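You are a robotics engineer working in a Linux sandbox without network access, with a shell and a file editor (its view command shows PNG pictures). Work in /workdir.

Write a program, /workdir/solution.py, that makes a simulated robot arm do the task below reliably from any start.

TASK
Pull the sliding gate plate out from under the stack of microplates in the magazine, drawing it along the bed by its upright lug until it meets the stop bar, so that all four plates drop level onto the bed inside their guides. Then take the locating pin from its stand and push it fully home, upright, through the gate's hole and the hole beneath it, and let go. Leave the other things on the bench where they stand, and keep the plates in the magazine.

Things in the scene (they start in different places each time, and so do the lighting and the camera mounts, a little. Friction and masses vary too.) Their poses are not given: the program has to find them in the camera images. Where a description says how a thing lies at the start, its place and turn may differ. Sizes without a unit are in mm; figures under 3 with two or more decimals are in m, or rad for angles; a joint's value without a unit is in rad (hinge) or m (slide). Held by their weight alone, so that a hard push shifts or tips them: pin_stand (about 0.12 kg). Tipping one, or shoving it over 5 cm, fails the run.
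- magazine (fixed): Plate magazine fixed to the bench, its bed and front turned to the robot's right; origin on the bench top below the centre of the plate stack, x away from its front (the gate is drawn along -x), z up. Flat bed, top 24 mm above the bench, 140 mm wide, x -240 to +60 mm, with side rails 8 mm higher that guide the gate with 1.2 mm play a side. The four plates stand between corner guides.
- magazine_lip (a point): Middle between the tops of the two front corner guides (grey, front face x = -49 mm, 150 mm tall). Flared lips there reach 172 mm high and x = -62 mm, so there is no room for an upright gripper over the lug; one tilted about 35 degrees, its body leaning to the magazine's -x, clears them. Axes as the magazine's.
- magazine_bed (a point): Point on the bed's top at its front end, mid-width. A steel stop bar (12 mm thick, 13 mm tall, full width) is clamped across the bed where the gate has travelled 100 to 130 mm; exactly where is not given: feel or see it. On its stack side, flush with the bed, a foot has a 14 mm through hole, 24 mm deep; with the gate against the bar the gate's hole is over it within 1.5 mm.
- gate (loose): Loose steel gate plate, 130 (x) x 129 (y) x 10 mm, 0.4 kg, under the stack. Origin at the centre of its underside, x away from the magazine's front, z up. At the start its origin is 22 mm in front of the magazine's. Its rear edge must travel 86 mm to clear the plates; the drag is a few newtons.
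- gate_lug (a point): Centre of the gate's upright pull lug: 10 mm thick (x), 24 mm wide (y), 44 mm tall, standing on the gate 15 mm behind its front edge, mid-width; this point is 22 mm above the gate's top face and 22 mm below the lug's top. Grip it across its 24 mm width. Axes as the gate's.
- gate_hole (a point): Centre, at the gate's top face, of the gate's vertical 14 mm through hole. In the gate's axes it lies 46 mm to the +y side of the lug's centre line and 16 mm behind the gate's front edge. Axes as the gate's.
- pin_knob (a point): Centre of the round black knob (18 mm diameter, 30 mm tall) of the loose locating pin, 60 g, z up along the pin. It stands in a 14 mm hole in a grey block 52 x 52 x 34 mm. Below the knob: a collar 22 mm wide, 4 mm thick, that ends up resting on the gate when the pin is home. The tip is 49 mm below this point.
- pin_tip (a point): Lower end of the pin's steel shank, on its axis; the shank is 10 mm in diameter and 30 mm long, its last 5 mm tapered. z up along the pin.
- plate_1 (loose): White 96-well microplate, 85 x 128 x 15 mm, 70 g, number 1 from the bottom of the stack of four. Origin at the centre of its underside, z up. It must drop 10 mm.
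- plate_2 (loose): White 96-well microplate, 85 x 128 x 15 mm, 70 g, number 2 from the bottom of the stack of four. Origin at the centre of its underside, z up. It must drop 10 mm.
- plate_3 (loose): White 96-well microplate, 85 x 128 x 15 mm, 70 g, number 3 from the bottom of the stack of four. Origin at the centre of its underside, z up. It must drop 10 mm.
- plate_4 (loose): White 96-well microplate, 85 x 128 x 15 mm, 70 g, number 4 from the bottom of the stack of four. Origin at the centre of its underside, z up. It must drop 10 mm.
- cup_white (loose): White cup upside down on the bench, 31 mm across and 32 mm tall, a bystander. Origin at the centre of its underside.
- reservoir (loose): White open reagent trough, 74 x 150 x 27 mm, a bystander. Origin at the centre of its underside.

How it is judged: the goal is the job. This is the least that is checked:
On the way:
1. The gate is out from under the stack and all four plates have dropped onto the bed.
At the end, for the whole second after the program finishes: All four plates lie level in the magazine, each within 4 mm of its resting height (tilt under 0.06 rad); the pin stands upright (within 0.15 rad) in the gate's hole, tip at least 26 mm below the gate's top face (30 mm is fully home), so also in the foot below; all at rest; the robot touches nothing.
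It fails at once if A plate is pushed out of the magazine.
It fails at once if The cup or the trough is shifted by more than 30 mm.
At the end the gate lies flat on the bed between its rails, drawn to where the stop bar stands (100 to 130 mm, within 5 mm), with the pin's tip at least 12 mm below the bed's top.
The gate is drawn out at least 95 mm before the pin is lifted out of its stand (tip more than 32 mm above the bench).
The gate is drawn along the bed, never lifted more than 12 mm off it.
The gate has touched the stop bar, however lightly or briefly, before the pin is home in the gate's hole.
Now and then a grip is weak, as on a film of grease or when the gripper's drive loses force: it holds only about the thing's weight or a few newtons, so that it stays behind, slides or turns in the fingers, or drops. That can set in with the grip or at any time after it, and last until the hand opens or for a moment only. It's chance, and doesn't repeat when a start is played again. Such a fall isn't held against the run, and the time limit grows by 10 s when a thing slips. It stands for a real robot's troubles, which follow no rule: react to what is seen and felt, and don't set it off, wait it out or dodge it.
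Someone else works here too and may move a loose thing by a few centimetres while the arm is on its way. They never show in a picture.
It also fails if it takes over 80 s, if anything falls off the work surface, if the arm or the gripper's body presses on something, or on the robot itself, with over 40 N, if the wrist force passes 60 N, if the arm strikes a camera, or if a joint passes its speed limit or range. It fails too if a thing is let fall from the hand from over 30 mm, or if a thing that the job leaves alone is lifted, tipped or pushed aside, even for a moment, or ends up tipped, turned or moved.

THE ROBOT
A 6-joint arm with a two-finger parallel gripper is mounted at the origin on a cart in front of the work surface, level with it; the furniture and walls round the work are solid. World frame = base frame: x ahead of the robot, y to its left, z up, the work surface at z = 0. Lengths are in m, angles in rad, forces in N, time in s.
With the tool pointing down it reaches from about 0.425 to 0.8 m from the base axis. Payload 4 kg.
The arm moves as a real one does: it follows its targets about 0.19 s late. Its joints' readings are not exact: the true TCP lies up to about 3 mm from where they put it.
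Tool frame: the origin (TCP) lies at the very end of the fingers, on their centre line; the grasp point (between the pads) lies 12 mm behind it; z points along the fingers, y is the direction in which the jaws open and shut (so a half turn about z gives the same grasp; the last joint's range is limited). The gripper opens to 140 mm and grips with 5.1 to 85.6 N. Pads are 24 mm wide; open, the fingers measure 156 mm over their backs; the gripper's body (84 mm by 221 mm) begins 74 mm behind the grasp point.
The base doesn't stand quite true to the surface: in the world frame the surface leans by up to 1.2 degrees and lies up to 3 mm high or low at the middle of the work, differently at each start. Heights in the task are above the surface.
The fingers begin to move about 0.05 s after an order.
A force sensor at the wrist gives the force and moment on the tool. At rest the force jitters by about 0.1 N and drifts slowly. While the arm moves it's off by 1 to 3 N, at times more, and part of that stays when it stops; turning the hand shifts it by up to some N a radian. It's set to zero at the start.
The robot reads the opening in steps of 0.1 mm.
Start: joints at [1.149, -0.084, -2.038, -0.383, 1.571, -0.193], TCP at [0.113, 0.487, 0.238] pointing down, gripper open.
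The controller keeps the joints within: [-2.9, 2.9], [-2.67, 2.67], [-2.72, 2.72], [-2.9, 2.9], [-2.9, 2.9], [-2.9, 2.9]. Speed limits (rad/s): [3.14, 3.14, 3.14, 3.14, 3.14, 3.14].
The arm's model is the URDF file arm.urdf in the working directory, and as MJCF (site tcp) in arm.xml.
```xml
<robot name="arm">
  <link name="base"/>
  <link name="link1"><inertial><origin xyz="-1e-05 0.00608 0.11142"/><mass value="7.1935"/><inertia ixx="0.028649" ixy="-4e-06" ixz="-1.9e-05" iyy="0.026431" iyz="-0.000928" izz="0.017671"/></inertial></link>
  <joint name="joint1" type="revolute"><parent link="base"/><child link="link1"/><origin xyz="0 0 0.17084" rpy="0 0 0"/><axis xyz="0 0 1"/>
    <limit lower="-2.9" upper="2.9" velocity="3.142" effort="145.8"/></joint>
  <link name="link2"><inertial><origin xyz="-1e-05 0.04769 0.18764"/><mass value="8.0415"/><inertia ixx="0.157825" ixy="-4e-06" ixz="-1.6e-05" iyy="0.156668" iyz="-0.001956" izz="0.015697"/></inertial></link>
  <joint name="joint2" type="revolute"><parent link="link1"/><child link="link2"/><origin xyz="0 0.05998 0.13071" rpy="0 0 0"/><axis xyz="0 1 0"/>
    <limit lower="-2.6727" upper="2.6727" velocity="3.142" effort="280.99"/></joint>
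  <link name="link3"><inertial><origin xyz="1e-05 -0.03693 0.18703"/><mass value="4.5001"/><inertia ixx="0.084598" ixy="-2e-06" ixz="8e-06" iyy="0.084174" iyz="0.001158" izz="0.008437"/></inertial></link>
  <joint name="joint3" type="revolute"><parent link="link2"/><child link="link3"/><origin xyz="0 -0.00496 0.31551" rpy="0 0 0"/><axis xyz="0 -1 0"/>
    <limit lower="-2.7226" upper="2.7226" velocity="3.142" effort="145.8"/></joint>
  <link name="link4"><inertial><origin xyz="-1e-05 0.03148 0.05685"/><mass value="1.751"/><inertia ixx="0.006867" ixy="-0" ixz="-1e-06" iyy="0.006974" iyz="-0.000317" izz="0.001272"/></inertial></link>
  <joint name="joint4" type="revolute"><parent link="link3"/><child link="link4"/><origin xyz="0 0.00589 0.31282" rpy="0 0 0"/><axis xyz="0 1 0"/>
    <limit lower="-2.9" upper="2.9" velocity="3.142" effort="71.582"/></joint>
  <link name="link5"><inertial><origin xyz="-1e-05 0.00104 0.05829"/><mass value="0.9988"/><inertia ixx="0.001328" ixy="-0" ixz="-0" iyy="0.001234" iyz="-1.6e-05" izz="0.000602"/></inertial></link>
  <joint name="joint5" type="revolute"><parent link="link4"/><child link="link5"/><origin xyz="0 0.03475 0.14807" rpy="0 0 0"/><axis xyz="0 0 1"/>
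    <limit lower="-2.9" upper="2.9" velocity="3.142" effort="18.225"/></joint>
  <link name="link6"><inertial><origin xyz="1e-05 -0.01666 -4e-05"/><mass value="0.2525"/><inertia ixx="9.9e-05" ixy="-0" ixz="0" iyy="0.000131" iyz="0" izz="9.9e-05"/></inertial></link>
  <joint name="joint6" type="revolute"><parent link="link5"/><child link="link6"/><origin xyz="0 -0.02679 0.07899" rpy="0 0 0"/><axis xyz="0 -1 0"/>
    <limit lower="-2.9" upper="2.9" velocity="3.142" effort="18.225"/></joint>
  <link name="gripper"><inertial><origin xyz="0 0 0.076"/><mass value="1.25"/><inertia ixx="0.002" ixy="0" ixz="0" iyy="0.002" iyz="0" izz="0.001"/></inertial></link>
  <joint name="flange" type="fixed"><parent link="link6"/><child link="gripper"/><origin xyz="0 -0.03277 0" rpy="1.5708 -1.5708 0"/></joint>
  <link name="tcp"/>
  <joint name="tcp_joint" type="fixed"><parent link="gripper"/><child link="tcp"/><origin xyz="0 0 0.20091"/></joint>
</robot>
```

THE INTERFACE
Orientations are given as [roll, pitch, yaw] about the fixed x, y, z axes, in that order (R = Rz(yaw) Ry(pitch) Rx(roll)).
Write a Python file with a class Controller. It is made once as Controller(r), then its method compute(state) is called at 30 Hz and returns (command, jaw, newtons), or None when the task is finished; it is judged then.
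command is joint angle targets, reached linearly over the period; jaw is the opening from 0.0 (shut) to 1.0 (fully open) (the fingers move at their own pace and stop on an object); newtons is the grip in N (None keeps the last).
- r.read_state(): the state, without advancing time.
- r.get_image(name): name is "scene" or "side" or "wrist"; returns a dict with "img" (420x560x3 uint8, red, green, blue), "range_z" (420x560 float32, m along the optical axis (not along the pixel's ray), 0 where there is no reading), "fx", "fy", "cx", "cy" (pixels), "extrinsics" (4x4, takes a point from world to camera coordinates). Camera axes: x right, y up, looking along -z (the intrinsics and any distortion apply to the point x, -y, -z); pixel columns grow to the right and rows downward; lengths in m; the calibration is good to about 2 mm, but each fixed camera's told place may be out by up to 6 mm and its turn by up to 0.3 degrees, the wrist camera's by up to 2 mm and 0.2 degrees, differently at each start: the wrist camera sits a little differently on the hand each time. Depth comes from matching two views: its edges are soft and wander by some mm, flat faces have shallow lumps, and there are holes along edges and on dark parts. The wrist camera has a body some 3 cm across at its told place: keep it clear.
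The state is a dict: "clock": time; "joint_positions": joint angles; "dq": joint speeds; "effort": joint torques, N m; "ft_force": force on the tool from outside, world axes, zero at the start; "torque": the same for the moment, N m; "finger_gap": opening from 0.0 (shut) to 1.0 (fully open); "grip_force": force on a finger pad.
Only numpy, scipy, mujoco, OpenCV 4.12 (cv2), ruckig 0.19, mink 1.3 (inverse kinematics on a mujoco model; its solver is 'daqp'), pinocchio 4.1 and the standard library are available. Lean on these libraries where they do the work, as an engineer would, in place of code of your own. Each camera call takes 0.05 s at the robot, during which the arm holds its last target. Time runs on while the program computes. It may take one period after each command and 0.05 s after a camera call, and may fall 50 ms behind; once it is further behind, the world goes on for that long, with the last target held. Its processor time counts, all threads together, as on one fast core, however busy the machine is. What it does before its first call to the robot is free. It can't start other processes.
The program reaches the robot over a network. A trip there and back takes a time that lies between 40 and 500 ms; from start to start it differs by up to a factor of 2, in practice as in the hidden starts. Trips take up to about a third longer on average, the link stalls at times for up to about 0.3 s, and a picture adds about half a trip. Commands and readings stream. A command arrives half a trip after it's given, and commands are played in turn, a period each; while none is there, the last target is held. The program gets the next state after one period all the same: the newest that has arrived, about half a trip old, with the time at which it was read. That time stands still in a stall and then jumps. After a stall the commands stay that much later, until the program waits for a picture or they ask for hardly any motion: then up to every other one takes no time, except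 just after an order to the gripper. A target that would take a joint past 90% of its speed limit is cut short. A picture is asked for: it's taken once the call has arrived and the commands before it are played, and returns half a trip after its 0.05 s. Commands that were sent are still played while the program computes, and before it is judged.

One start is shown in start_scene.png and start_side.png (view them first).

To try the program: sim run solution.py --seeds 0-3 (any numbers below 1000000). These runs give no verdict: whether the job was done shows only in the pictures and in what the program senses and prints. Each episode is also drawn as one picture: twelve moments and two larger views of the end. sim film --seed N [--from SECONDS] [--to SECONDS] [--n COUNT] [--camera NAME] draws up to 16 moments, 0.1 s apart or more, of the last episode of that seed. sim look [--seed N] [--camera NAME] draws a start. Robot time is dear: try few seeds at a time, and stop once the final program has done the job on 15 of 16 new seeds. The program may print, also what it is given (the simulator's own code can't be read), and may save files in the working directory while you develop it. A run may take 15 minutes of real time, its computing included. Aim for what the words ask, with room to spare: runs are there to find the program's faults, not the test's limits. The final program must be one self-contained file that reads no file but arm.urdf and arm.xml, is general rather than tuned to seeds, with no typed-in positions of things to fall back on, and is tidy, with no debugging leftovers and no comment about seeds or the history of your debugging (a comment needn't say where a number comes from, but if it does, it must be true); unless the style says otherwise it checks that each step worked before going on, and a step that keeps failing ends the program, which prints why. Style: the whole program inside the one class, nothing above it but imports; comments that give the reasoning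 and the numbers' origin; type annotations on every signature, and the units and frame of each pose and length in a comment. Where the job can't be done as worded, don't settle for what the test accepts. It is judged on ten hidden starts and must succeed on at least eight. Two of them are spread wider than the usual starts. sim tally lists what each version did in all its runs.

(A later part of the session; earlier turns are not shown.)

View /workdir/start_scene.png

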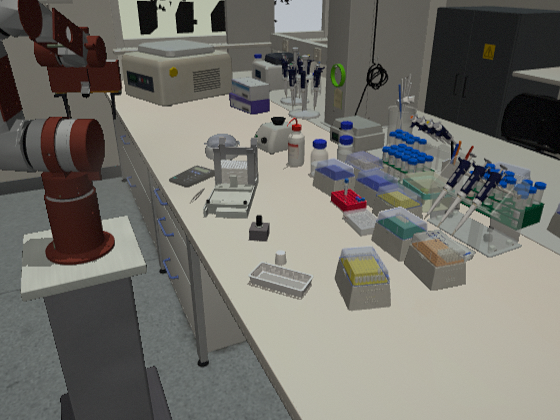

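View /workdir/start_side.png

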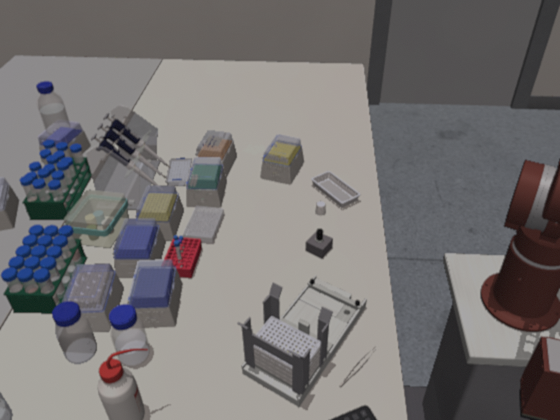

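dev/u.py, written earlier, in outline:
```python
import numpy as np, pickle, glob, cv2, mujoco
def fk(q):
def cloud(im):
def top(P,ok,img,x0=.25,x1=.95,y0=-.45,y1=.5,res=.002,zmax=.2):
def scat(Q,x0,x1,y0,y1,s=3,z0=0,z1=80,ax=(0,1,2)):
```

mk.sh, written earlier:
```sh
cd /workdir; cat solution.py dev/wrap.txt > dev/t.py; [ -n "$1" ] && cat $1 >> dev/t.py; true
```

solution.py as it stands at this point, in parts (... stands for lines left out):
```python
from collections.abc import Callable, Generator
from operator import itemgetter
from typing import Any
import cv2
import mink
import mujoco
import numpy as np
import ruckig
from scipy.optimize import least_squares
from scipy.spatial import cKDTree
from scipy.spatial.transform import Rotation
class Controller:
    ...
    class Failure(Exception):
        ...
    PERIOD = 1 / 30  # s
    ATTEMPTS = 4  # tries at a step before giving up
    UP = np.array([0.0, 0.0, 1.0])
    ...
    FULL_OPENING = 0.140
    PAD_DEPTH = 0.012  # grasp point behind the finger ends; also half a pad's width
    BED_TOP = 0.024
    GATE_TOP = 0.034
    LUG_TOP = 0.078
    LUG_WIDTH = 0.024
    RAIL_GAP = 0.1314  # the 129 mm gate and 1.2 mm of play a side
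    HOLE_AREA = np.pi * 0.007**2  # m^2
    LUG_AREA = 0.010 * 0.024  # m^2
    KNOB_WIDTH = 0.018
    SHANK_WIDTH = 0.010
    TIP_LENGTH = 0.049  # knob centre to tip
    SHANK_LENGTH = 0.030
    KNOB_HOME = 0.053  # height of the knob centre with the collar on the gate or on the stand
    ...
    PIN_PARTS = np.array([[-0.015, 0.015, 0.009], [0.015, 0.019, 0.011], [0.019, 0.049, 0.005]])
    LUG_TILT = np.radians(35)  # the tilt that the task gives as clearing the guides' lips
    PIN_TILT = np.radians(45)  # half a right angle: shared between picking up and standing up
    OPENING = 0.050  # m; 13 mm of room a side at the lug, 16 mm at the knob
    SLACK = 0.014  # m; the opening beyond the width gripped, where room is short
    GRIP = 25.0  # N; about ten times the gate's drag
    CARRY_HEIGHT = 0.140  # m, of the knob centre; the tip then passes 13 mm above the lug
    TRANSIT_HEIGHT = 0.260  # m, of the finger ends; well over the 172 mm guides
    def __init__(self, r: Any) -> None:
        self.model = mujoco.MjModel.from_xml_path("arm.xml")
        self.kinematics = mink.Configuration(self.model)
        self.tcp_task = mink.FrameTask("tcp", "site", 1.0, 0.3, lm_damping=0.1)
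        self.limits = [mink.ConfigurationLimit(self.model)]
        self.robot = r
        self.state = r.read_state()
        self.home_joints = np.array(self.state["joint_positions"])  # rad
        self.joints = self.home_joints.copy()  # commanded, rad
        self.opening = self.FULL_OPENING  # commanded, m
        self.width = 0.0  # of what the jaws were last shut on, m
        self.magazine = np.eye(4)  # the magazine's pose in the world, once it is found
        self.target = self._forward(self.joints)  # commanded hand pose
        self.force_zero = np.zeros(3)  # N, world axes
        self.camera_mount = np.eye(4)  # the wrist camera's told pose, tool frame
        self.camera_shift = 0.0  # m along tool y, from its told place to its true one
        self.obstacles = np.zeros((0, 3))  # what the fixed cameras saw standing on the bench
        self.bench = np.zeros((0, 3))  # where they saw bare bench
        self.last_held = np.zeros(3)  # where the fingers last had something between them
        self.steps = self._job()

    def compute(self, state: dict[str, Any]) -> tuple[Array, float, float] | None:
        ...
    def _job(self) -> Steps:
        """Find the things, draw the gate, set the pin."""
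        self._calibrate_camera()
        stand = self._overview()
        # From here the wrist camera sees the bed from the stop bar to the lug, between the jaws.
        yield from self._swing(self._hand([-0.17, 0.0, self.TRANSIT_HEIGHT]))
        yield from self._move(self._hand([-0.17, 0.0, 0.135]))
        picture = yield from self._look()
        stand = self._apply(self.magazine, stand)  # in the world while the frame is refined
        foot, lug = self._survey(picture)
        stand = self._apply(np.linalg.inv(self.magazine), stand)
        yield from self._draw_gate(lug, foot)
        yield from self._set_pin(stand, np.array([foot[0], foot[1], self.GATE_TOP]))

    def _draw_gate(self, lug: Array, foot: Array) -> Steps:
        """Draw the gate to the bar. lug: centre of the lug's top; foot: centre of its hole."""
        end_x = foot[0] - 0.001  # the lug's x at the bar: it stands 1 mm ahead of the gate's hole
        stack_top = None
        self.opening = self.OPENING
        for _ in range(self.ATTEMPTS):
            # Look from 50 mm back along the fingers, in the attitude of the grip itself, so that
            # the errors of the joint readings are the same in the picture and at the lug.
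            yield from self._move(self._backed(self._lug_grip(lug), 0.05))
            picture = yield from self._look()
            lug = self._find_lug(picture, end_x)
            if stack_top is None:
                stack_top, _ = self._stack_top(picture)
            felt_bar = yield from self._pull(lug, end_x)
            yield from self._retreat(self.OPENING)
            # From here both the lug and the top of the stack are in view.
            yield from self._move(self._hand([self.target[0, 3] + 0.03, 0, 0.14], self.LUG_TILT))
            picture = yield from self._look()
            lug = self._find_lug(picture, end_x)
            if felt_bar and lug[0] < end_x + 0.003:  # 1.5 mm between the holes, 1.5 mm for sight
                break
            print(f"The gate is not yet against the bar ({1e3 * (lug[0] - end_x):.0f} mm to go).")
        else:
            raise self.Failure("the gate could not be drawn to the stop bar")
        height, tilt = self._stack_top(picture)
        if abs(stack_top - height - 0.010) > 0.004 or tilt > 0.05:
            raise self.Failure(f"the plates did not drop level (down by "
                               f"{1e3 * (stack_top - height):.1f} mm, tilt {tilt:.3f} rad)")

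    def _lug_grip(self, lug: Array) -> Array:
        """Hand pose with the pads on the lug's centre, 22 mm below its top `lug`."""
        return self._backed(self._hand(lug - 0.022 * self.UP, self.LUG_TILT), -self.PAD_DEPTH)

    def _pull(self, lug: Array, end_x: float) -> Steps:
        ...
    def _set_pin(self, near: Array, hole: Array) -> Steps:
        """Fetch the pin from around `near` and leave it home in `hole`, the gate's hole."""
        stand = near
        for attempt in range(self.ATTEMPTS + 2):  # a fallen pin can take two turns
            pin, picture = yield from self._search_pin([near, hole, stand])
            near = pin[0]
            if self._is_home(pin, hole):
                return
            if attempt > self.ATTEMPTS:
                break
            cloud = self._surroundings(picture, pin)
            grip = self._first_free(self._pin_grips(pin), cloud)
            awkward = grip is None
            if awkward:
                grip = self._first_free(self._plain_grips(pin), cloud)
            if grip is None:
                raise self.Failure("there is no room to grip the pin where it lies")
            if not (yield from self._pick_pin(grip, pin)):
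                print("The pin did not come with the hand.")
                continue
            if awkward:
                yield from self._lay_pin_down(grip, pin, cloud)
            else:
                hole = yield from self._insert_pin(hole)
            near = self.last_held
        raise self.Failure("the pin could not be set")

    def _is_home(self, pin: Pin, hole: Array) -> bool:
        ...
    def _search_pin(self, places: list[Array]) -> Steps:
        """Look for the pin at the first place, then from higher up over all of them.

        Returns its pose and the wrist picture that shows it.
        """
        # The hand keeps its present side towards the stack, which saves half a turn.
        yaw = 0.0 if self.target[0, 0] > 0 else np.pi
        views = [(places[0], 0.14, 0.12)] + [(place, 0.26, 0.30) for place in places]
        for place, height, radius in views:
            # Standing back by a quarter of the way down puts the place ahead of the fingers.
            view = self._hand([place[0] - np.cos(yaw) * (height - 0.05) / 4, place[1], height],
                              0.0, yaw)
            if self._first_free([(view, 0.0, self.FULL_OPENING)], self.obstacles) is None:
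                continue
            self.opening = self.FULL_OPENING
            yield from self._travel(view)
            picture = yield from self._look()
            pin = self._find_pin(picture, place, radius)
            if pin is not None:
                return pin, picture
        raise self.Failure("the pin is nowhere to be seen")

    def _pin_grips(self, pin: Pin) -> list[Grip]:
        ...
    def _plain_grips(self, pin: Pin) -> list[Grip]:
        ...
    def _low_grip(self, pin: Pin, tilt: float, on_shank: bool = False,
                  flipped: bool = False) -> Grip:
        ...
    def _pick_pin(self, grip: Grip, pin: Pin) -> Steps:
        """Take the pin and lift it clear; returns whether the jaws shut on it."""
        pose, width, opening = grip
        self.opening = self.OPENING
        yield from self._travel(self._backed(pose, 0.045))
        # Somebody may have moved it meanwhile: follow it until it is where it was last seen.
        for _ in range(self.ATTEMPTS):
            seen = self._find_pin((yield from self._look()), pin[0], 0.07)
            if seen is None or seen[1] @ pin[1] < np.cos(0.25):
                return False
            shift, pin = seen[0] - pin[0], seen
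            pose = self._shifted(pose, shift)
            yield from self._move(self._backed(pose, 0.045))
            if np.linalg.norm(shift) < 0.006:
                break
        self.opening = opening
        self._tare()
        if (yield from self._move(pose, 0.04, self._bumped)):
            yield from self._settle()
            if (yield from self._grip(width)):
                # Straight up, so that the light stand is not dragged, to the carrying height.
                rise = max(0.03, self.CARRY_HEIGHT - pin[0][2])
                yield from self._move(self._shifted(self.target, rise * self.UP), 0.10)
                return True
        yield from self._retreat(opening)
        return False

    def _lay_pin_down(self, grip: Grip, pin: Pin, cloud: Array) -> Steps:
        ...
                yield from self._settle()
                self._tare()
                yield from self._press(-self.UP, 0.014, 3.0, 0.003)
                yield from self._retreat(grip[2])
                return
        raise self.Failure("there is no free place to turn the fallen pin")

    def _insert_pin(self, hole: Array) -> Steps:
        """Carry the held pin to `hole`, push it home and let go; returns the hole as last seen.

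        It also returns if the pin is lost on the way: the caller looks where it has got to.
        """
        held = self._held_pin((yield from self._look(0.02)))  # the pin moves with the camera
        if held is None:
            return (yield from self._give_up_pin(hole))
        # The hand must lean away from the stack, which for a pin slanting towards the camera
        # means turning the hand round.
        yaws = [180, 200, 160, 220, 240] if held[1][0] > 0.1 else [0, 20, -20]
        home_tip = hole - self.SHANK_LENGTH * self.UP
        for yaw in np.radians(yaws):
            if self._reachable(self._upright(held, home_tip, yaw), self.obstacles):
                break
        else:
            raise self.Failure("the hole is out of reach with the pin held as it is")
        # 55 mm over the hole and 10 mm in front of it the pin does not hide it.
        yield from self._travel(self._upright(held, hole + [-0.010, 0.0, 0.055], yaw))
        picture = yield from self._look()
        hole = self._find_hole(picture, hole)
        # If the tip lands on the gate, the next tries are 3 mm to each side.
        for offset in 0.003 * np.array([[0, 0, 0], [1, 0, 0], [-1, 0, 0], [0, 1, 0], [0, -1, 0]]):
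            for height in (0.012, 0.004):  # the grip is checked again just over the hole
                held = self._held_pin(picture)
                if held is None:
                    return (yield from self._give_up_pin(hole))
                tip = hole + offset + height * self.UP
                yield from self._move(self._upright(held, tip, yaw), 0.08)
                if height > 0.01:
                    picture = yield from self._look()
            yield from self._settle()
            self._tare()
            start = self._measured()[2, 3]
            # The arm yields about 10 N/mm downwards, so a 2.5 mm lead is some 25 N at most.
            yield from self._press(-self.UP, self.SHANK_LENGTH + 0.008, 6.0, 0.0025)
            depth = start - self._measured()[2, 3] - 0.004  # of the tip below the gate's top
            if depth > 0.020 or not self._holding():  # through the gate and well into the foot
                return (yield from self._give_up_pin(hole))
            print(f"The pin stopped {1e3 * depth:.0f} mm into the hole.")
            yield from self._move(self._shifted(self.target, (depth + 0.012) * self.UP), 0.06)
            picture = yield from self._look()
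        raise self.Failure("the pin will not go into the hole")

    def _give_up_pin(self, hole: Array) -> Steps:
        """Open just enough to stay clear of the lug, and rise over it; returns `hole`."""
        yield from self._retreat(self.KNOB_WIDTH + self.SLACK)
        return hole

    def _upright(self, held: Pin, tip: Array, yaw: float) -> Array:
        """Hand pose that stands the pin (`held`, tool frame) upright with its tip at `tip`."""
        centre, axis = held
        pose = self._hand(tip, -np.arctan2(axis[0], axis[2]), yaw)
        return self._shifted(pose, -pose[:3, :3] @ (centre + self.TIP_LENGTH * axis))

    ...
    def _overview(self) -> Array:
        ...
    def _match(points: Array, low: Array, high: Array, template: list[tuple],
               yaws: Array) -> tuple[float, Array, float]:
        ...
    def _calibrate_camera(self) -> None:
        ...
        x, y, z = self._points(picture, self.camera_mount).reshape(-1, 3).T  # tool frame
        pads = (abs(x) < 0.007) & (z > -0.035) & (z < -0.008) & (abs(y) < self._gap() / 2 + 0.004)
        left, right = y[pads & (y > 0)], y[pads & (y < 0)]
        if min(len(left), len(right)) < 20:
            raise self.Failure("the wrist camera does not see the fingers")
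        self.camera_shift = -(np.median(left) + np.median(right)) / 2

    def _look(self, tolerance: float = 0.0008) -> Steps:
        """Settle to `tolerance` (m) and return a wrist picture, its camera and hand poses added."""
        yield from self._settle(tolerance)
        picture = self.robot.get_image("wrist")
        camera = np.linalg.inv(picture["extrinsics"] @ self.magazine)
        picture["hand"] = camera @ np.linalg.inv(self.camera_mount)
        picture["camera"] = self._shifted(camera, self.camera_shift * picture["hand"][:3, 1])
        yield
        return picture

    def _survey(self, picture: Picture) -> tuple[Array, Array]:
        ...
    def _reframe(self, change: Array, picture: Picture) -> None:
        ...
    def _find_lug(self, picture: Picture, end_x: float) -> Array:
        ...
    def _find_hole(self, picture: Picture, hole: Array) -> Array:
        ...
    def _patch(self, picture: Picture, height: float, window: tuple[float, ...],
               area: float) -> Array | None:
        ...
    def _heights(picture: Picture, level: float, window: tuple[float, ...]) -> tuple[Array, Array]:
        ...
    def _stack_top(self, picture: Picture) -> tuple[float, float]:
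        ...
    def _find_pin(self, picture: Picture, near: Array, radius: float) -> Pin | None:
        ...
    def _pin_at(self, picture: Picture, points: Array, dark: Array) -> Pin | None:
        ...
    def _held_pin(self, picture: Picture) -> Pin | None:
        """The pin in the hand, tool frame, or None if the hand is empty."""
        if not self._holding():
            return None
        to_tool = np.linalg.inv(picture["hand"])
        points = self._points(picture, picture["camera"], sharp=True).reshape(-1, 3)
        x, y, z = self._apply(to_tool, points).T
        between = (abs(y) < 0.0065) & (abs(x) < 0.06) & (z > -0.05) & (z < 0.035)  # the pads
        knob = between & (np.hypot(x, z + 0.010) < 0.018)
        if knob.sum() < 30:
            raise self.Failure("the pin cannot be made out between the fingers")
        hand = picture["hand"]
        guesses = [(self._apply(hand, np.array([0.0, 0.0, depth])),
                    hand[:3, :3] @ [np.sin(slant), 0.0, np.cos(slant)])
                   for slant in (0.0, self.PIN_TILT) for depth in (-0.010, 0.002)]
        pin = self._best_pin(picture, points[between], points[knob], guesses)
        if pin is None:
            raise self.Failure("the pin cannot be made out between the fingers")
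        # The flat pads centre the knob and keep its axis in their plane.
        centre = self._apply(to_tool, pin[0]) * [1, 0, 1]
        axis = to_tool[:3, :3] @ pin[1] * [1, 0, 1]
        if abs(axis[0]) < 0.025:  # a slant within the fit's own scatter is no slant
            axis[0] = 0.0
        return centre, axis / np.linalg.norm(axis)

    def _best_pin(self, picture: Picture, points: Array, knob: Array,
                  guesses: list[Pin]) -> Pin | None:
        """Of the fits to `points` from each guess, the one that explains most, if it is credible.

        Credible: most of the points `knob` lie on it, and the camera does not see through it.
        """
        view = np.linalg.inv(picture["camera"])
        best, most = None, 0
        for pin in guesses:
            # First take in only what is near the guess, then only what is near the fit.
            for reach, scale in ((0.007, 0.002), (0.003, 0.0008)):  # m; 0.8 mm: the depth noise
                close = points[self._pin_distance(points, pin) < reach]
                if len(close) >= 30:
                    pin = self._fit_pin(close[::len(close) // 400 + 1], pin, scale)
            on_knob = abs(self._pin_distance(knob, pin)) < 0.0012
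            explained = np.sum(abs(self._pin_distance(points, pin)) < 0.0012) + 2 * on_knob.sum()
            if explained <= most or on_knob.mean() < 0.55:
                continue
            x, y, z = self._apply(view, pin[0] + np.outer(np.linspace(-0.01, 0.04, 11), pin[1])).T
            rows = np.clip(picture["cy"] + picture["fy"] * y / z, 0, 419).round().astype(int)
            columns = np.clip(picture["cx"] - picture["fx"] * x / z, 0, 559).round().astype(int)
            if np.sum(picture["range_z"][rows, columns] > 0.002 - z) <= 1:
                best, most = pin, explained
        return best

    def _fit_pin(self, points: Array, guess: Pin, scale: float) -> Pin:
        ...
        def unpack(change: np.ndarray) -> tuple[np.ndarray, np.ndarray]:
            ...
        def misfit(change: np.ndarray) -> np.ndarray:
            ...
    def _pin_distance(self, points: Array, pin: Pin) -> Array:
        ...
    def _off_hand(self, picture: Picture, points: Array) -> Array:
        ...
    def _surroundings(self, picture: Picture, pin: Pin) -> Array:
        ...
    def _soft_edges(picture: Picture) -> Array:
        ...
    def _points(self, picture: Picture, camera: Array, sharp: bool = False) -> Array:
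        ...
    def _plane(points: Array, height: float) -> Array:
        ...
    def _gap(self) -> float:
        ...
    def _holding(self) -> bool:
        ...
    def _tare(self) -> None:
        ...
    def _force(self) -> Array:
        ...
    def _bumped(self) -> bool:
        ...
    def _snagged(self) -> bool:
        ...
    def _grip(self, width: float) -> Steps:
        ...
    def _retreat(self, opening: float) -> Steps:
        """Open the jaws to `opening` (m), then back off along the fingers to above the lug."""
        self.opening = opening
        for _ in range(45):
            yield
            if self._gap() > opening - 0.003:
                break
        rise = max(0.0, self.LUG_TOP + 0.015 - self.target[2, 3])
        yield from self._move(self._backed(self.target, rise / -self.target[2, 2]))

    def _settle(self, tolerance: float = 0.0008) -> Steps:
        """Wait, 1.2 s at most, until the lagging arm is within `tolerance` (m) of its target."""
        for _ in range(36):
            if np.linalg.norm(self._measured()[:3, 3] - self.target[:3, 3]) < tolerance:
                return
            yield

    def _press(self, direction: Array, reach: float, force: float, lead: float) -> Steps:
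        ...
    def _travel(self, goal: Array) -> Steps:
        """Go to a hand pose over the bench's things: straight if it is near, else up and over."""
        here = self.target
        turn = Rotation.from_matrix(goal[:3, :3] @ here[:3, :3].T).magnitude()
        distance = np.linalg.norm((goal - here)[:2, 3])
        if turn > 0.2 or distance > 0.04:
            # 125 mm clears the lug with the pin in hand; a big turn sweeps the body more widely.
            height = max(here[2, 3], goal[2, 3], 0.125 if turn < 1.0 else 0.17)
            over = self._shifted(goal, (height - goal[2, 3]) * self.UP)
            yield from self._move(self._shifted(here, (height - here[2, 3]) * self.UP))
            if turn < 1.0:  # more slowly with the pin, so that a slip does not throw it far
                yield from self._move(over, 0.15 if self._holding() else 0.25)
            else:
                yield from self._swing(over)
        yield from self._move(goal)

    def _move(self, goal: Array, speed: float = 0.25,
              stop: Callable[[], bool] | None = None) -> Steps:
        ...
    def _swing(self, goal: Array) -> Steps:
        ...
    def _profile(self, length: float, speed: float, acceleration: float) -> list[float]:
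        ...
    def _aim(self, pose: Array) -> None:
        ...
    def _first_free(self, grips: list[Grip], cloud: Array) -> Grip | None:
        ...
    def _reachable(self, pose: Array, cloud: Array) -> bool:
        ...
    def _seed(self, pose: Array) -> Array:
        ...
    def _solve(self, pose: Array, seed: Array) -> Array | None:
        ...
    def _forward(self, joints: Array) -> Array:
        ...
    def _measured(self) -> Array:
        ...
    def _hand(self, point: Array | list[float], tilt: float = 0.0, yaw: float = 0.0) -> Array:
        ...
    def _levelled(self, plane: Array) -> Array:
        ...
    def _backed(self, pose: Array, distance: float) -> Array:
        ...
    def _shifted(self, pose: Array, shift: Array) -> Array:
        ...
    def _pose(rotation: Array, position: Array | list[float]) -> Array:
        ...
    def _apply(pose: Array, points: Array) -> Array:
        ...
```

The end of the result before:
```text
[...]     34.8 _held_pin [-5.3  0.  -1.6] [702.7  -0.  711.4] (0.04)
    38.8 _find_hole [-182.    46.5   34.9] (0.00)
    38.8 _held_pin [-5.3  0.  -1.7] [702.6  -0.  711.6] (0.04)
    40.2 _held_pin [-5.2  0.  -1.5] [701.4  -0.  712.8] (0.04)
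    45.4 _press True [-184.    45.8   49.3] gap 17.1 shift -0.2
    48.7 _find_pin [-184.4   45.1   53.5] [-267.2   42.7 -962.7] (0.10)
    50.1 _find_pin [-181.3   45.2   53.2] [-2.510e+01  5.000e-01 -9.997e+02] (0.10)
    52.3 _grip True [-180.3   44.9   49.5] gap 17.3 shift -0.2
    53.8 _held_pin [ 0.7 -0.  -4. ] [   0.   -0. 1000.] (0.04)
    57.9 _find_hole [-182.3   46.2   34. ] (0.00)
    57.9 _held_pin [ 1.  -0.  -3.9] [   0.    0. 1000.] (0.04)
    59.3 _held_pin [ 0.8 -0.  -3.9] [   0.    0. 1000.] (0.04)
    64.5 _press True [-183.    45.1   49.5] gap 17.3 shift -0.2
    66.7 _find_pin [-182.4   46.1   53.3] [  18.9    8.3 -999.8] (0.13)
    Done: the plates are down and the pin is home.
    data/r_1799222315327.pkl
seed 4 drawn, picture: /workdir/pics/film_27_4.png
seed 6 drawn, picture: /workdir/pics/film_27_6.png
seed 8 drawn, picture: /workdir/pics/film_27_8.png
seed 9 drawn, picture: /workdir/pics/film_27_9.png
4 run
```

```bash
cd /workdir; cat > dev/c.py <<'E'
from u import *
import sys,time;sys.path.insert(0,'/workdir')
from solution import Controller as C
class R:
    def read_state(s): return {'joint_positions':np.array([1.149,-.084,-2.038,-.383,1.571,-.193]),'finger_gap':1}
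for f,t in(('314829',56.0),('315327',48.7)):
  D=pickle.load(open(glob.glob('data/r_*%s.pkl'%f)[0],'rb'));c=C(R());c.magazine=D['mag'];i=np.argmin([abs(p['t']-t) for p in D['pics']]);p=D['pics'][i];c.state={'finger_gap':p['gap']/.14};print(i)
  o=c._best_pin
  def f(pic,pts,dark,gs):
    print('cand',len(dark),len(pts),dark.mean(0))
    for g in gs:
        r=o(pic,pts,dark,[g])
        if r is not None: print(g[1],r,np.sum(abs(c._pin_distance(pts,r))<.0012),np.sum(abs(c._pin_distance(dark,r))<.0012))
    return o(pic,pts,dark,gs)
  c._best_pin=f
  print(c._find_pin(p,p['hand'][:3,3],.3))
E
python3 dev/c.py
```

```text
16
cand 454 2243 [-0.1753  0.0456  0.0671]
[-0. -0. -1.] (array([-0.1764,  0.0454,  0.0526]), array([-0.2979,  0.0472, -0.9534])) 495 336
(array([-0.1764,  0.0454,  0.0526]), array([-0.2979,  0.0472, -0.9534]))
12
cand 490 2344 [-0.1831  0.0461  0.0676]
[-0. -0. -1.] (array([-0.1844,  0.0451,  0.0535]), array([-0.2672,  0.0427, -0.9627])) 483 374
(array([-0.1844,  0.0451,  0.0535]), array([-0.2672,  0.0427, -0.9627]))
```

```bash
cd /workdir; cp solution.py dev/old.py; python3 - <<'E'
s=open('solution.py').read()
def rep(a,b):
    global s
    assert s.count(a)==1,(s.count(a),a); s=s.replace(a,b)
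def span(a,b,new):
    global s
    i=s.index(a);j=s.index(b,i);s=s[:i]+new+s[j:]
span("            # First take in only what","            on_knob =",'''            # First the knob alone, then all that lies near that fit; 0.8 mm is the depth noise.
            for cloud, reach, scale in ((knob, 0.012, 0.0015), (points, 0.003, 0.0008)):  # m
                close = cloud[self._pin_distance(cloud, pin) < reach]
                if len(close) >= 30:
                    pin = self._fit_pin(close[::len(close) // 400 + 1], pin, scale)
''')
span("        # The hand keeps its present side","            self.opening = self.FULL_OPENING\n            yield from self._travel",'''        # The hand keeps its present side towards the stack, which saves half a turn.
        yaws = np.radians([0, -35, 35]) + (0.0 if self.target[0, 0] > 0 else np.pi)
        # From 0.11 m the camera sees the knob's side, which gives its slant; from 0.26 m, widely.
        for place, height, radius in [(places[0], 0.11, 0.12)] + [(p, 0.26, 0.30) for p in places]:
            view = self._first_free([(self._hand([*place[:2], height], 0.0, yaw), 0.0,
                                      self.FULL_OPENING) for yaw in yaws], self.obstacles)
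            if view is None:
                continue
''')
rep("self._travel(view)","self._travel(view[0])")
span("        rise = max(0.0, self.LUG_TOP + 0.015","    def _settle",'''        rise = max(0.0, self.LUG_TOP + 0.015 - self.target[2, 3])
        goal = self._backed(self.target, rise / -self.target[2, 2])
        if self._solve(goal, self.joints) is None:  # too near the robot's base: straight up
            goal = self._shifted(self.target, rise * self.UP)
        yield from self._move(goal)

''')
rep('''            height = max(here[2, 3], goal[2, 3], 0.125 if turn < 1.0 else 0.17)
''','''            spin = abs(self._seed(goal)[5] - self.joints[5])  # rad, of the last joint
            big = max(turn, spin) > 1.2
            height = max(here[2, 3], goal[2, 3], 0.19 if big else 0.125 * self._holding())
''')
span("        if turn > 0.2 or distance","        yield from self._move(goal)\n\n    def _move",'''        if turn > 0.2 or distance > 0.04:
            big = max(turn, abs(self._seed(goal)[5] - self.joints[5])) > 1.2  # rad
            # 0.11 m clears the lug and the racks' tops. A big turn needs more: the finger ends
            # dip by up to 7 cm as the hand passes through upright.
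            height = max(here[2, 3], goal[2, 3], 0.20 if big else 0.11)
            over = self._shifted(goal, (height - goal[2, 3]) * self.UP)
            yield from self._move(self._shifted(here, (height - here[2, 3]) * self.UP))
            if big:
                yield from self._swing(over)
            else:  # more slowly with the pin, so that a slip does not throw it far
                yield from self._move(over, 0.15 if self._holding() else 0.25)
''')
rep("for slant in (0.0, self.PIN_TILT) for depth in (-0.010, 0.002)]","for slant in (0.0, self.PIN_TILT, -self.PIN_TILT) for depth in (-0.010, 0.004)]")
rep('''on the lug's centre, 22 mm below its top `lug`."""
        return self._backed(self._hand(lug - 0.022''','''20 mm below the lug's top `lug`, 8 mm clear of the gate."""
        return self._backed(self._hand(lug - 0.020''')
rep("lug[0] < end_x + 0.003:  # 1.5 mm between the holes, 1.5 mm for sight","lug[0] < end_x + 0.0045:  # 1.5 mm between the holes, 3 mm for the arm")
# retries for pictures
rep('''        picture = yield from self._look()
        stand = self._apply(self.magazine, stand)  # in the world while the frame is refined
        foot, lug = self._survey(picture)
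''','''        stand = self._apply(self.magazine, stand)  # in the world while the frame is refined
        (foot, lug), _ = yield from self._see(self._survey)
''')
rep('''            picture = yield from self._look()
            lug = self._find_lug(picture, end_x)
            if stack''','''            lug, picture = yield from self._see(self._find_lug, end_x)
            if stack''')
rep('''            picture = yield from self._look()
            lug = self._find_lug(picture, end_x)
            if felt''','''            lug, picture = yield from self._see(self._find_lug, end_x)
            if felt''')
span("    def _insert_pin","    def _upright",'''    def _insert_pin(self, hole: Array) -> Steps:
        """Carry the held pin to `hole` and push it home, or go on until the jaws have lost it."""
        held, _ = yield from self._see(self._held_pin)
        if held is None:
            return
        # The hand must lean away from the stack, which for a pin slanting towards the camera
        # means turning the hand round.
        yaws = [180, 200, 160, 220, 240] if held[1][0] > 0.1 else [0, 20, -20]
        home_tip = hole - self.SHANK_LENGTH * self.UP
        for yaw in np.radians(yaws):
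            if self._reachable(self._upright(held, home_tip, yaw), self.obstacles):
                break
        else:
            raise self.Failure("the hole is out of reach with the pin held as it is")
        # 55 mm over the hole and 10 mm in front of it the pin does not hide it.
        yield from self._travel(self._upright(held, hole + [-0.010, 0.0, 0.055], yaw))
        held, picture = yield from self._see(self._held_pin)
        if held is None:
            return
        hole = self._find_hole(picture, hole)
        yield from self._move(self._upright(held, hole + 0.012 * self.UP, yaw), 0.10)
        # If the tip lands on the gate, the next tries are 3 mm to each side.
        for offset in 0.003 * np.array([[0, 0, 0], [1, 0, 0], [-1, 0, 0], [0, 1, 0], [0, -1, 0]]):
            held, _ = yield from self._see(self._held_pin)  # it may have slid or turned since
            if held is None:
                return
            yield from self._move(self._upright(held, hole + offset + 0.004 * self.UP, yaw), 0.08)
            yield from self._settle()
            self._tare()
            start = self._measured()[2, 3]
            # The arm yields about 10 N/mm downwards, so a 2.5 mm lead is some 25 N at most.
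            yield from self._press(-self.UP, self.SHANK_LENGTH + 0.008, 6.0, 0.0025)
            depth = start - self._measured()[2, 3] - 0.004  # of the tip below the gate's top
            if depth > 0.020 or not self._holding():  # through the gate and well into the foot
                return
            print(f"The pin stopped {1e3 * depth:.0f} mm into the hole.")
            yield from self._move(self._shifted(self.target, (depth + 0.012) * self.UP), 0.06)
        raise self.Failure("the pin will not go into the hole")

''')
rep('''                hole = yield from self._insert_pin(hole)
''','''                yield from self._insert_pin(hole)
                yield from self._retreat(self.KNOB_WIDTH + self.SLACK)  # no wider: the lug is near
''')
rep('''    def _look(self, tolerance: float = 0.0008) -> Steps:
        """Settle to `tolerance` (m) and return a wrist picture, its camera and hand poses added."""
        yield from self._settle(tolerance)''','''    def _see(self, find: Callable[..., Any], *arguments: Any) -> Steps:
        """Returns (find(picture, *arguments), picture), taking new pictures while that fails."""
        for tries_left in reversed(range(self.ATTEMPTS)):
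            picture = yield from self._look()
            try:
                return find(picture, *arguments), picture
            except self.Failure:
                if tries_left == 0:
                    raise

    def _look(self) -> Steps:
        """Come to rest and return a wrist picture, with its camera and hand poses added."""
        yield from self._settle()''')
rep('''            if np.linalg.norm(shift) < 0.006:
                break
        self.opening = opening''','''            if np.linalg.norm(shift) < 0.006:
                break
        else:
            return False
        self.opening = opening''')
open('solution.py','w').write(s)
E
cat > dev/c.py <<'E'
from u import *
import sys,time;sys.path.insert(0,'/workdir')
from solution import Controller as C
from old import Controller as O
class R:
    def read_state(s): return {'joint_positions':np.array([1.149,-.084,-2.038,-.383,1.571,-.193]),'finger_gap':1}
n=0;S=[]
for f in sorted(glob.glob('data/r_*.pkl')):
  D=pickle.load(open(f,'rb'))
  for i,p in enumerate(D['pics'][3:]):
    r=[]
    for K in(O,C):
        c=K(R());c.magazine=D['mag'];c.state={'finger_gap':p['gap']/.14}
        try:
            if .012<p['gap']<.022: c.opening=0.;c.width=.018;r.append(c._held_pin(p))
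            else: r.append(c._find_pin(p,p['hand'][:3,3],.15))
        except K.Failure: r.append('F')
    n+=1
    if r[0] is None and r[1] is None: continue
    if not all(isinstance(x,tuple) for x in r) or np.linalg.norm(r[0][0]-r[1][0])>.0006 or np.linalg.norm(r[0][1]-r[1][1])>.03: print(f[-10:],i+3,r)
print(n)
E
OMP_NUM_THREADS=1 OPENBLAS_NUM_THREADS=1 python3 dev/c.py
```

```text
849160.pkl 3 [(array([-0.5165,  0.0594,  0.0518]), array([ 0.0231,  0.0077, -0.9997])), (array([-0.5164,  0.058 ,  0.0517]), array([ 0.0072,  0.0646, -0.9979]))]
155508.pkl 9 [(array([-0.2805, -0.0703,  0.0093]), array([-0.5063, -0.8592,  0.0733])), (array([-0.2802, -0.0697,  0.0094]), array([-0.5163, -0.8539,  0.0652]))]
155508.pkl 10 [(array([-0.2804, -0.0704,  0.0093]), array([-0.5078, -0.859 ,  0.0648])), (array([-0.282 , -0.0733,  0.0096]), array([-0.5084, -0.8588,  0.0631]))]
314829.pkl 16 [(array([-0.1764,  0.0454,  0.0526]), array([-0.2979,  0.0472, -0.9534])), (array([-0.1735,  0.0453,  0.0527]), array([-0.018 ,  0.0039, -0.9998]))]
315327.pkl 7 [(array([-0.498 ,  0.0506,  0.0098]), array([-0.995 , -0.0694,  0.0722])), (array([-0.4972,  0.0507,  0.0098]), array([-0.9948, -0.0715,  0.0726]))]
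315327.pkl 12 [(array([-0.1844,  0.0451,  0.0535]), array([-0.2672,  0.0427, -0.9627])), (array([-0.1815,  0.0453,  0.0532]), array([-0.0099,  0.0425, -0.999 ]))]
315327.pkl 17 [(array([-0.1824,  0.0461,  0.0533]), array([ 0.0189,  0.0083, -0.9998])), (array([-0.1825,  0.0454,  0.0532]), array([ 0.0195,  0.0141, -0.9997]))]
127
```

```bash
cd /workdir; python3 - <<'E'
s=open('solution.py').read()
a="            for cloud, reach, scale in ((knob, 0.012, 0.0015), (points, 0.003, 0.0008)):  # m\n"
s=s.replace(a,'''            for cloud, reach, scale in ((knob, 0.012, 0.0015), (points, 0.004, 0.0015),
                                        (points, 0.003, 0.0008)):  # m
''')
open('solution.py','w').write(s)
E
OMP_NUM_THREADS=1 OPENBLAS_NUM_THREADS=1 python3 dev/c.py; sh dev/mk.sh dev/drop.txt; sim run dev/t.py --seeds 4,10,11,12 | grep -v -e _lug -e _stack -e _survey
```

```text
849160.pkl 3 [(array([-0.5165,  0.0594,  0.0518]), array([ 0.0231,  0.0077, -0.9997])), (array([-0.5164,  0.058 ,  0.0517]), array([ 0.0076,  0.0637, -0.9979]))]
915536.pkl 6 [(array([-0.1943,  0.0017,  0.0633]), array([-0.0721,  0.0008, -0.9974])), (array([-0.194 ,  0.0019,  0.0633]), array([-0.1279,  0.0051, -0.9918]))]
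155508.pkl 5 [(array([-0.3449, -0.1737,  0.0527]), array([ 0.0146, -0.0274, -0.9995])), (array([-0.3451, -0.1743,  0.0527]), array([ 0.0261, -0.0013, -0.9997]))]
314829.pkl 16 [(array([-0.1764,  0.0454,  0.0526]), array([-0.2979,  0.0472, -0.9534])), (array([-0.1736,  0.0454,  0.0527]), array([-0.0167,  0.0043, -0.9999]))]
315327.pkl 12 [(array([-0.1844,  0.0451,  0.0535]), array([-0.2672,  0.0427, -0.9627])), (array([-0.1815,  0.0453,  0.0532]), array([-0.0113,  0.0426, -0.999 ]))]
127
seed 4: ran (67.67 s, 1.04 s of it while the program computed)
  peaks (forces smoothed over 0.04 s; joint_speed as a share of its limit): {'wrist_N': 15.4, 'joint_speed': 0.64}
  printed:
    8.3 _grip True [-62.3  -0.9  47.7] gap 23.8 shift 0.6
    12.1 _press True [-174.3    0.9   47.8] gap 23.8 shift 0.6
    17.6 _find_pin [-394.3 -254.4   52.7] [  15.2   13.2 -999.8] (0.11)
    18.7 _find_pin [-394.2 -254.3   52.7] [  -2.2  -11.8 -999.9] (0.11)
    21.0 _grip True [-394.2 -254.4   42.9] gap 17.3 shift 0.6
    22.9 _held_pin [ 0.2 -0.  -9.8] [   0.    0. 1000.] (0.06)
    DROP at [-0.26171628 -0.0614056   0.13209469] 24.875
    26.2 _held_pin None (0.00)
    28.3 _find_pin [-269.4   45.7    9.6] [-882.4  465.7   67. ] (0.11)
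    33.4 _find_pin [-267.1   44.8    9.4] [-884.3  463.2   58.8] (0.12)
    35.9 _grip True [-264.4   43.2    3.4] gap 17.3 shift 0.6
    41.9 _press True [-357.    27.9    3. ] gap 17.3 shift 0.6
    43.0 _lay_pin_down None [-357.3   29.5   69.6] gap 32.0 shift 0.6
    44.2 _find_pin [-360.4   29.2    9.3] [-997.9    5.2   65.1] (0.12)
    47.0 _find_pin [-361.6   29.1    9.3] [-997.8    8.    65.7] (0.11)
    49.4 _grip True [-366.4   28.9   12.3] gap 17.2 shift 0.6
    51.7 _held_pin [-5.5  0.  -1.7] [706.    0.  708.2] (0.07)
    55.9 _held_pin [-5.3  0.  -1.6] [705.5  -0.  708.7] (0.07)
    55.9 _find_hole [-178.2   45.8   34.6] (0.00)
    57.3 _held_pin [-5.2 -0.  -1.6] [704.1   0.  710.1] (0.08)
    63.0 _press True [-180.1   45.2   48.6] gap 17.1 shift 0.6
    66.2 _find_pin [-178.4   45.3   53. ] [   -1.6     1.8 -1000. ] (0.11)
    Done: the plates are down and the pin is home.
    data/r_1799222546943.pkl
seed 10: ran (53.96 s, 1.02 s of it while the program computed)
  peaks (forces smoothed over 0.04 s; joint_speed as a share of its limit): {'wrist_N': 19.59, 'joint_speed': 0.64}
  printed:
    8.3 _grip True [-67.9  -0.5  47.1] gap 23.8 shift 2.0
    12.3 _press True [-182.9    0.6   48.2] gap 23.8 shift 2.0
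    17.7 _find_pin [-490.8 -177.4   53.1] [    4.      4.7 -1000. ] (0.12)
    18.9 _find_pin [-490.9 -177.5   53.1] [   4.   -12.3 -999.9] (0.12)
    21.1 _grip True [-490.9 -177.7   43.3] gap 17.3 shift 2.0
    22.9 _held_pin [ 0.3 -0.  -9.8] [   0.   -0. 1000.] (0.06)
    DROP at [-0.23468405  0.01749957  0.1301174 ] 25.5
    26.5 _held_pin None (0.00)
    27.8 _find_pin None (0.14)
    29.9 _find_pin [-176.8  183.4    9.4] [953.3 297.1  55. ] (0.11)
    33.4 _find_pin [-173.7  182.1    7.7] [949.  306.7  72.8] (0.11)
    35.7 _grip True [-169.   183.3   10.6] gap 17.2 shift 2.0
    38.1 _held_pin [-5.3 -0.  -1.7] [712.1   0.  702.1] (0.07)
    42.5 _held_pin [-5.3 -0.  -1.7] [711.2   0.  703. ] (0.06)
    42.5 _find_hole [-184.9   46.1   35.8] (0.00)
    43.7 _held_pin [-5.2  0.  -1.7] [711.9   0.  702.2] (0.08)
    49.2 _press True [-186.8   45.    49.5] gap 17.2 shift 2.0
    52.5 _find_pin [-184.9   45.5   52.9] [ -12.1    3.  -999.9] (0.13)
    Done: the plates are down and the pin is home.
    data/r_1799222535737.pkl
seed 11: ran (65.15 s, 1.13 s of it while the program computed)
  peaks (forces smoothed over 0.04 s; joint_speed as a share of its limit): {'wrist_N': 13.28, 'joint_speed': 0.64}
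  printed:
    8.1 _grip True [-66.6  -0.5  46.6] gap 23.8 shift -0.1
    12.1 _press True [-192.5    1.    46.6] gap 23.8 shift -0.1
    17.5 _find_pin [-508.8 -156.6   52. ] [   2.2  -11.7 -999.9] (0.11)
    18.9 _find_pin [-508.5 -156.8   52.1] [  10.3    1.7 -999.9] (0.13)
    21.2 _grip True [-508.5 -156.8   42.2] gap 17.3 shift -0.1
    23.0 _held_pin [-0.2  0.  -9.9] [   0.    0. 1000.] (0.05)
    DROP at [-0.3625349  -0.05887453  0.13033754] 24.5583
    25.7 _held_pin None (0.00)
    27.5 _find_pin [-285.4   -3.8    9.3] [-801.8 -593.7   68.2] (0.14)
    32.1 _find_pin [-279.8   -2.1    9.4] [-808.7 -585.1   60.2] (0.12)
    34.4 _grip True [-277.3   -0.5    3.4] gap 17.3 shift -0.1
    40.5 _press True [-357.1   -1.2    3.2] gap 17.3 shift -0.1
    41.5 _lay_pin_down None [-357.1   -0.4   74. ] gap 32.0 shift -0.1
    42.6 _find_pin [-3.601e+02  2.000e-01  9.200e+00] [-997.8    2.6   66. ] (0.13)
    45.3 _find_pin [-3.615e+02  1.000e-01  7.700e+00] [-997.6    7.6   69.5] (0.11)
    47.7 _grip True [-3.663e+02 -1.000e-01  1.070e+01] gap 17.2 shift -0.1
    50.0 _held_pin [-5.5  0.  -1.7] [702.8   0.  711.3] (0.08)
    54.2 _held_pin [-5.4  0.  -1.6] [708.3   0.  706. ] (0.07)
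    54.2 _find_hole [-194.1   46.9   36. ] (0.00)
    55.5 _held_pin [-5.3  0.  -1.5] [705.3   0.  708.9] (0.07)
    60.5 _press True [-196.6   45.7   50. ] gap 17.2 shift -0.1
    63.6 _find_pin [-194.    46.3   53. ] [  -6.5   15.5 -999.9] (0.13)
    Done: the plates are down and the pin is home.
    data/r_1799222546885.pkl
seed 12: ran (32.97 s, 0.42 s of it while the program computed)
  peaks (forces smoothed over 0.04 s; joint_speed as a share of its limit): {'wrist_N': 21.72, 'joint_speed': 0.44}
  printed:
    7.9 _grip True [-62.7  -0.9  47.3] gap 23.8 shift 0.7
    The gate is not yet against the bar (35 mm to go).
    16.1 _grip True [-181.6    0.3   47.1] gap 23.8 shift 0.7
    The gate is not yet against the bar (38 mm to go).
    22.5 _grip True [-179.2   -1.6   47.2] gap 23.8 shift 0.7
    The gate is not yet against the bar (36 mm to go).
    28.5 _grip True [-181.4   -0.4   47. ] gap 23.8 shift 0.7
    The gate is not yet against the bar (35 mm to go).
    Stopped: the gate could not be drawn to the stop bar.
    data/r_1799222526098.pkl
seed 4 drawn, picture: /workdir/pics/film_31_4.png
seed 10 drawn, picture: /workdir/pics/film_31_10.png
seed 11 drawn, picture: /workdir/pics/film_31_11.png
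seed 12 drawn, picture: /workdir/pics/film_31_12.png
4 run
```

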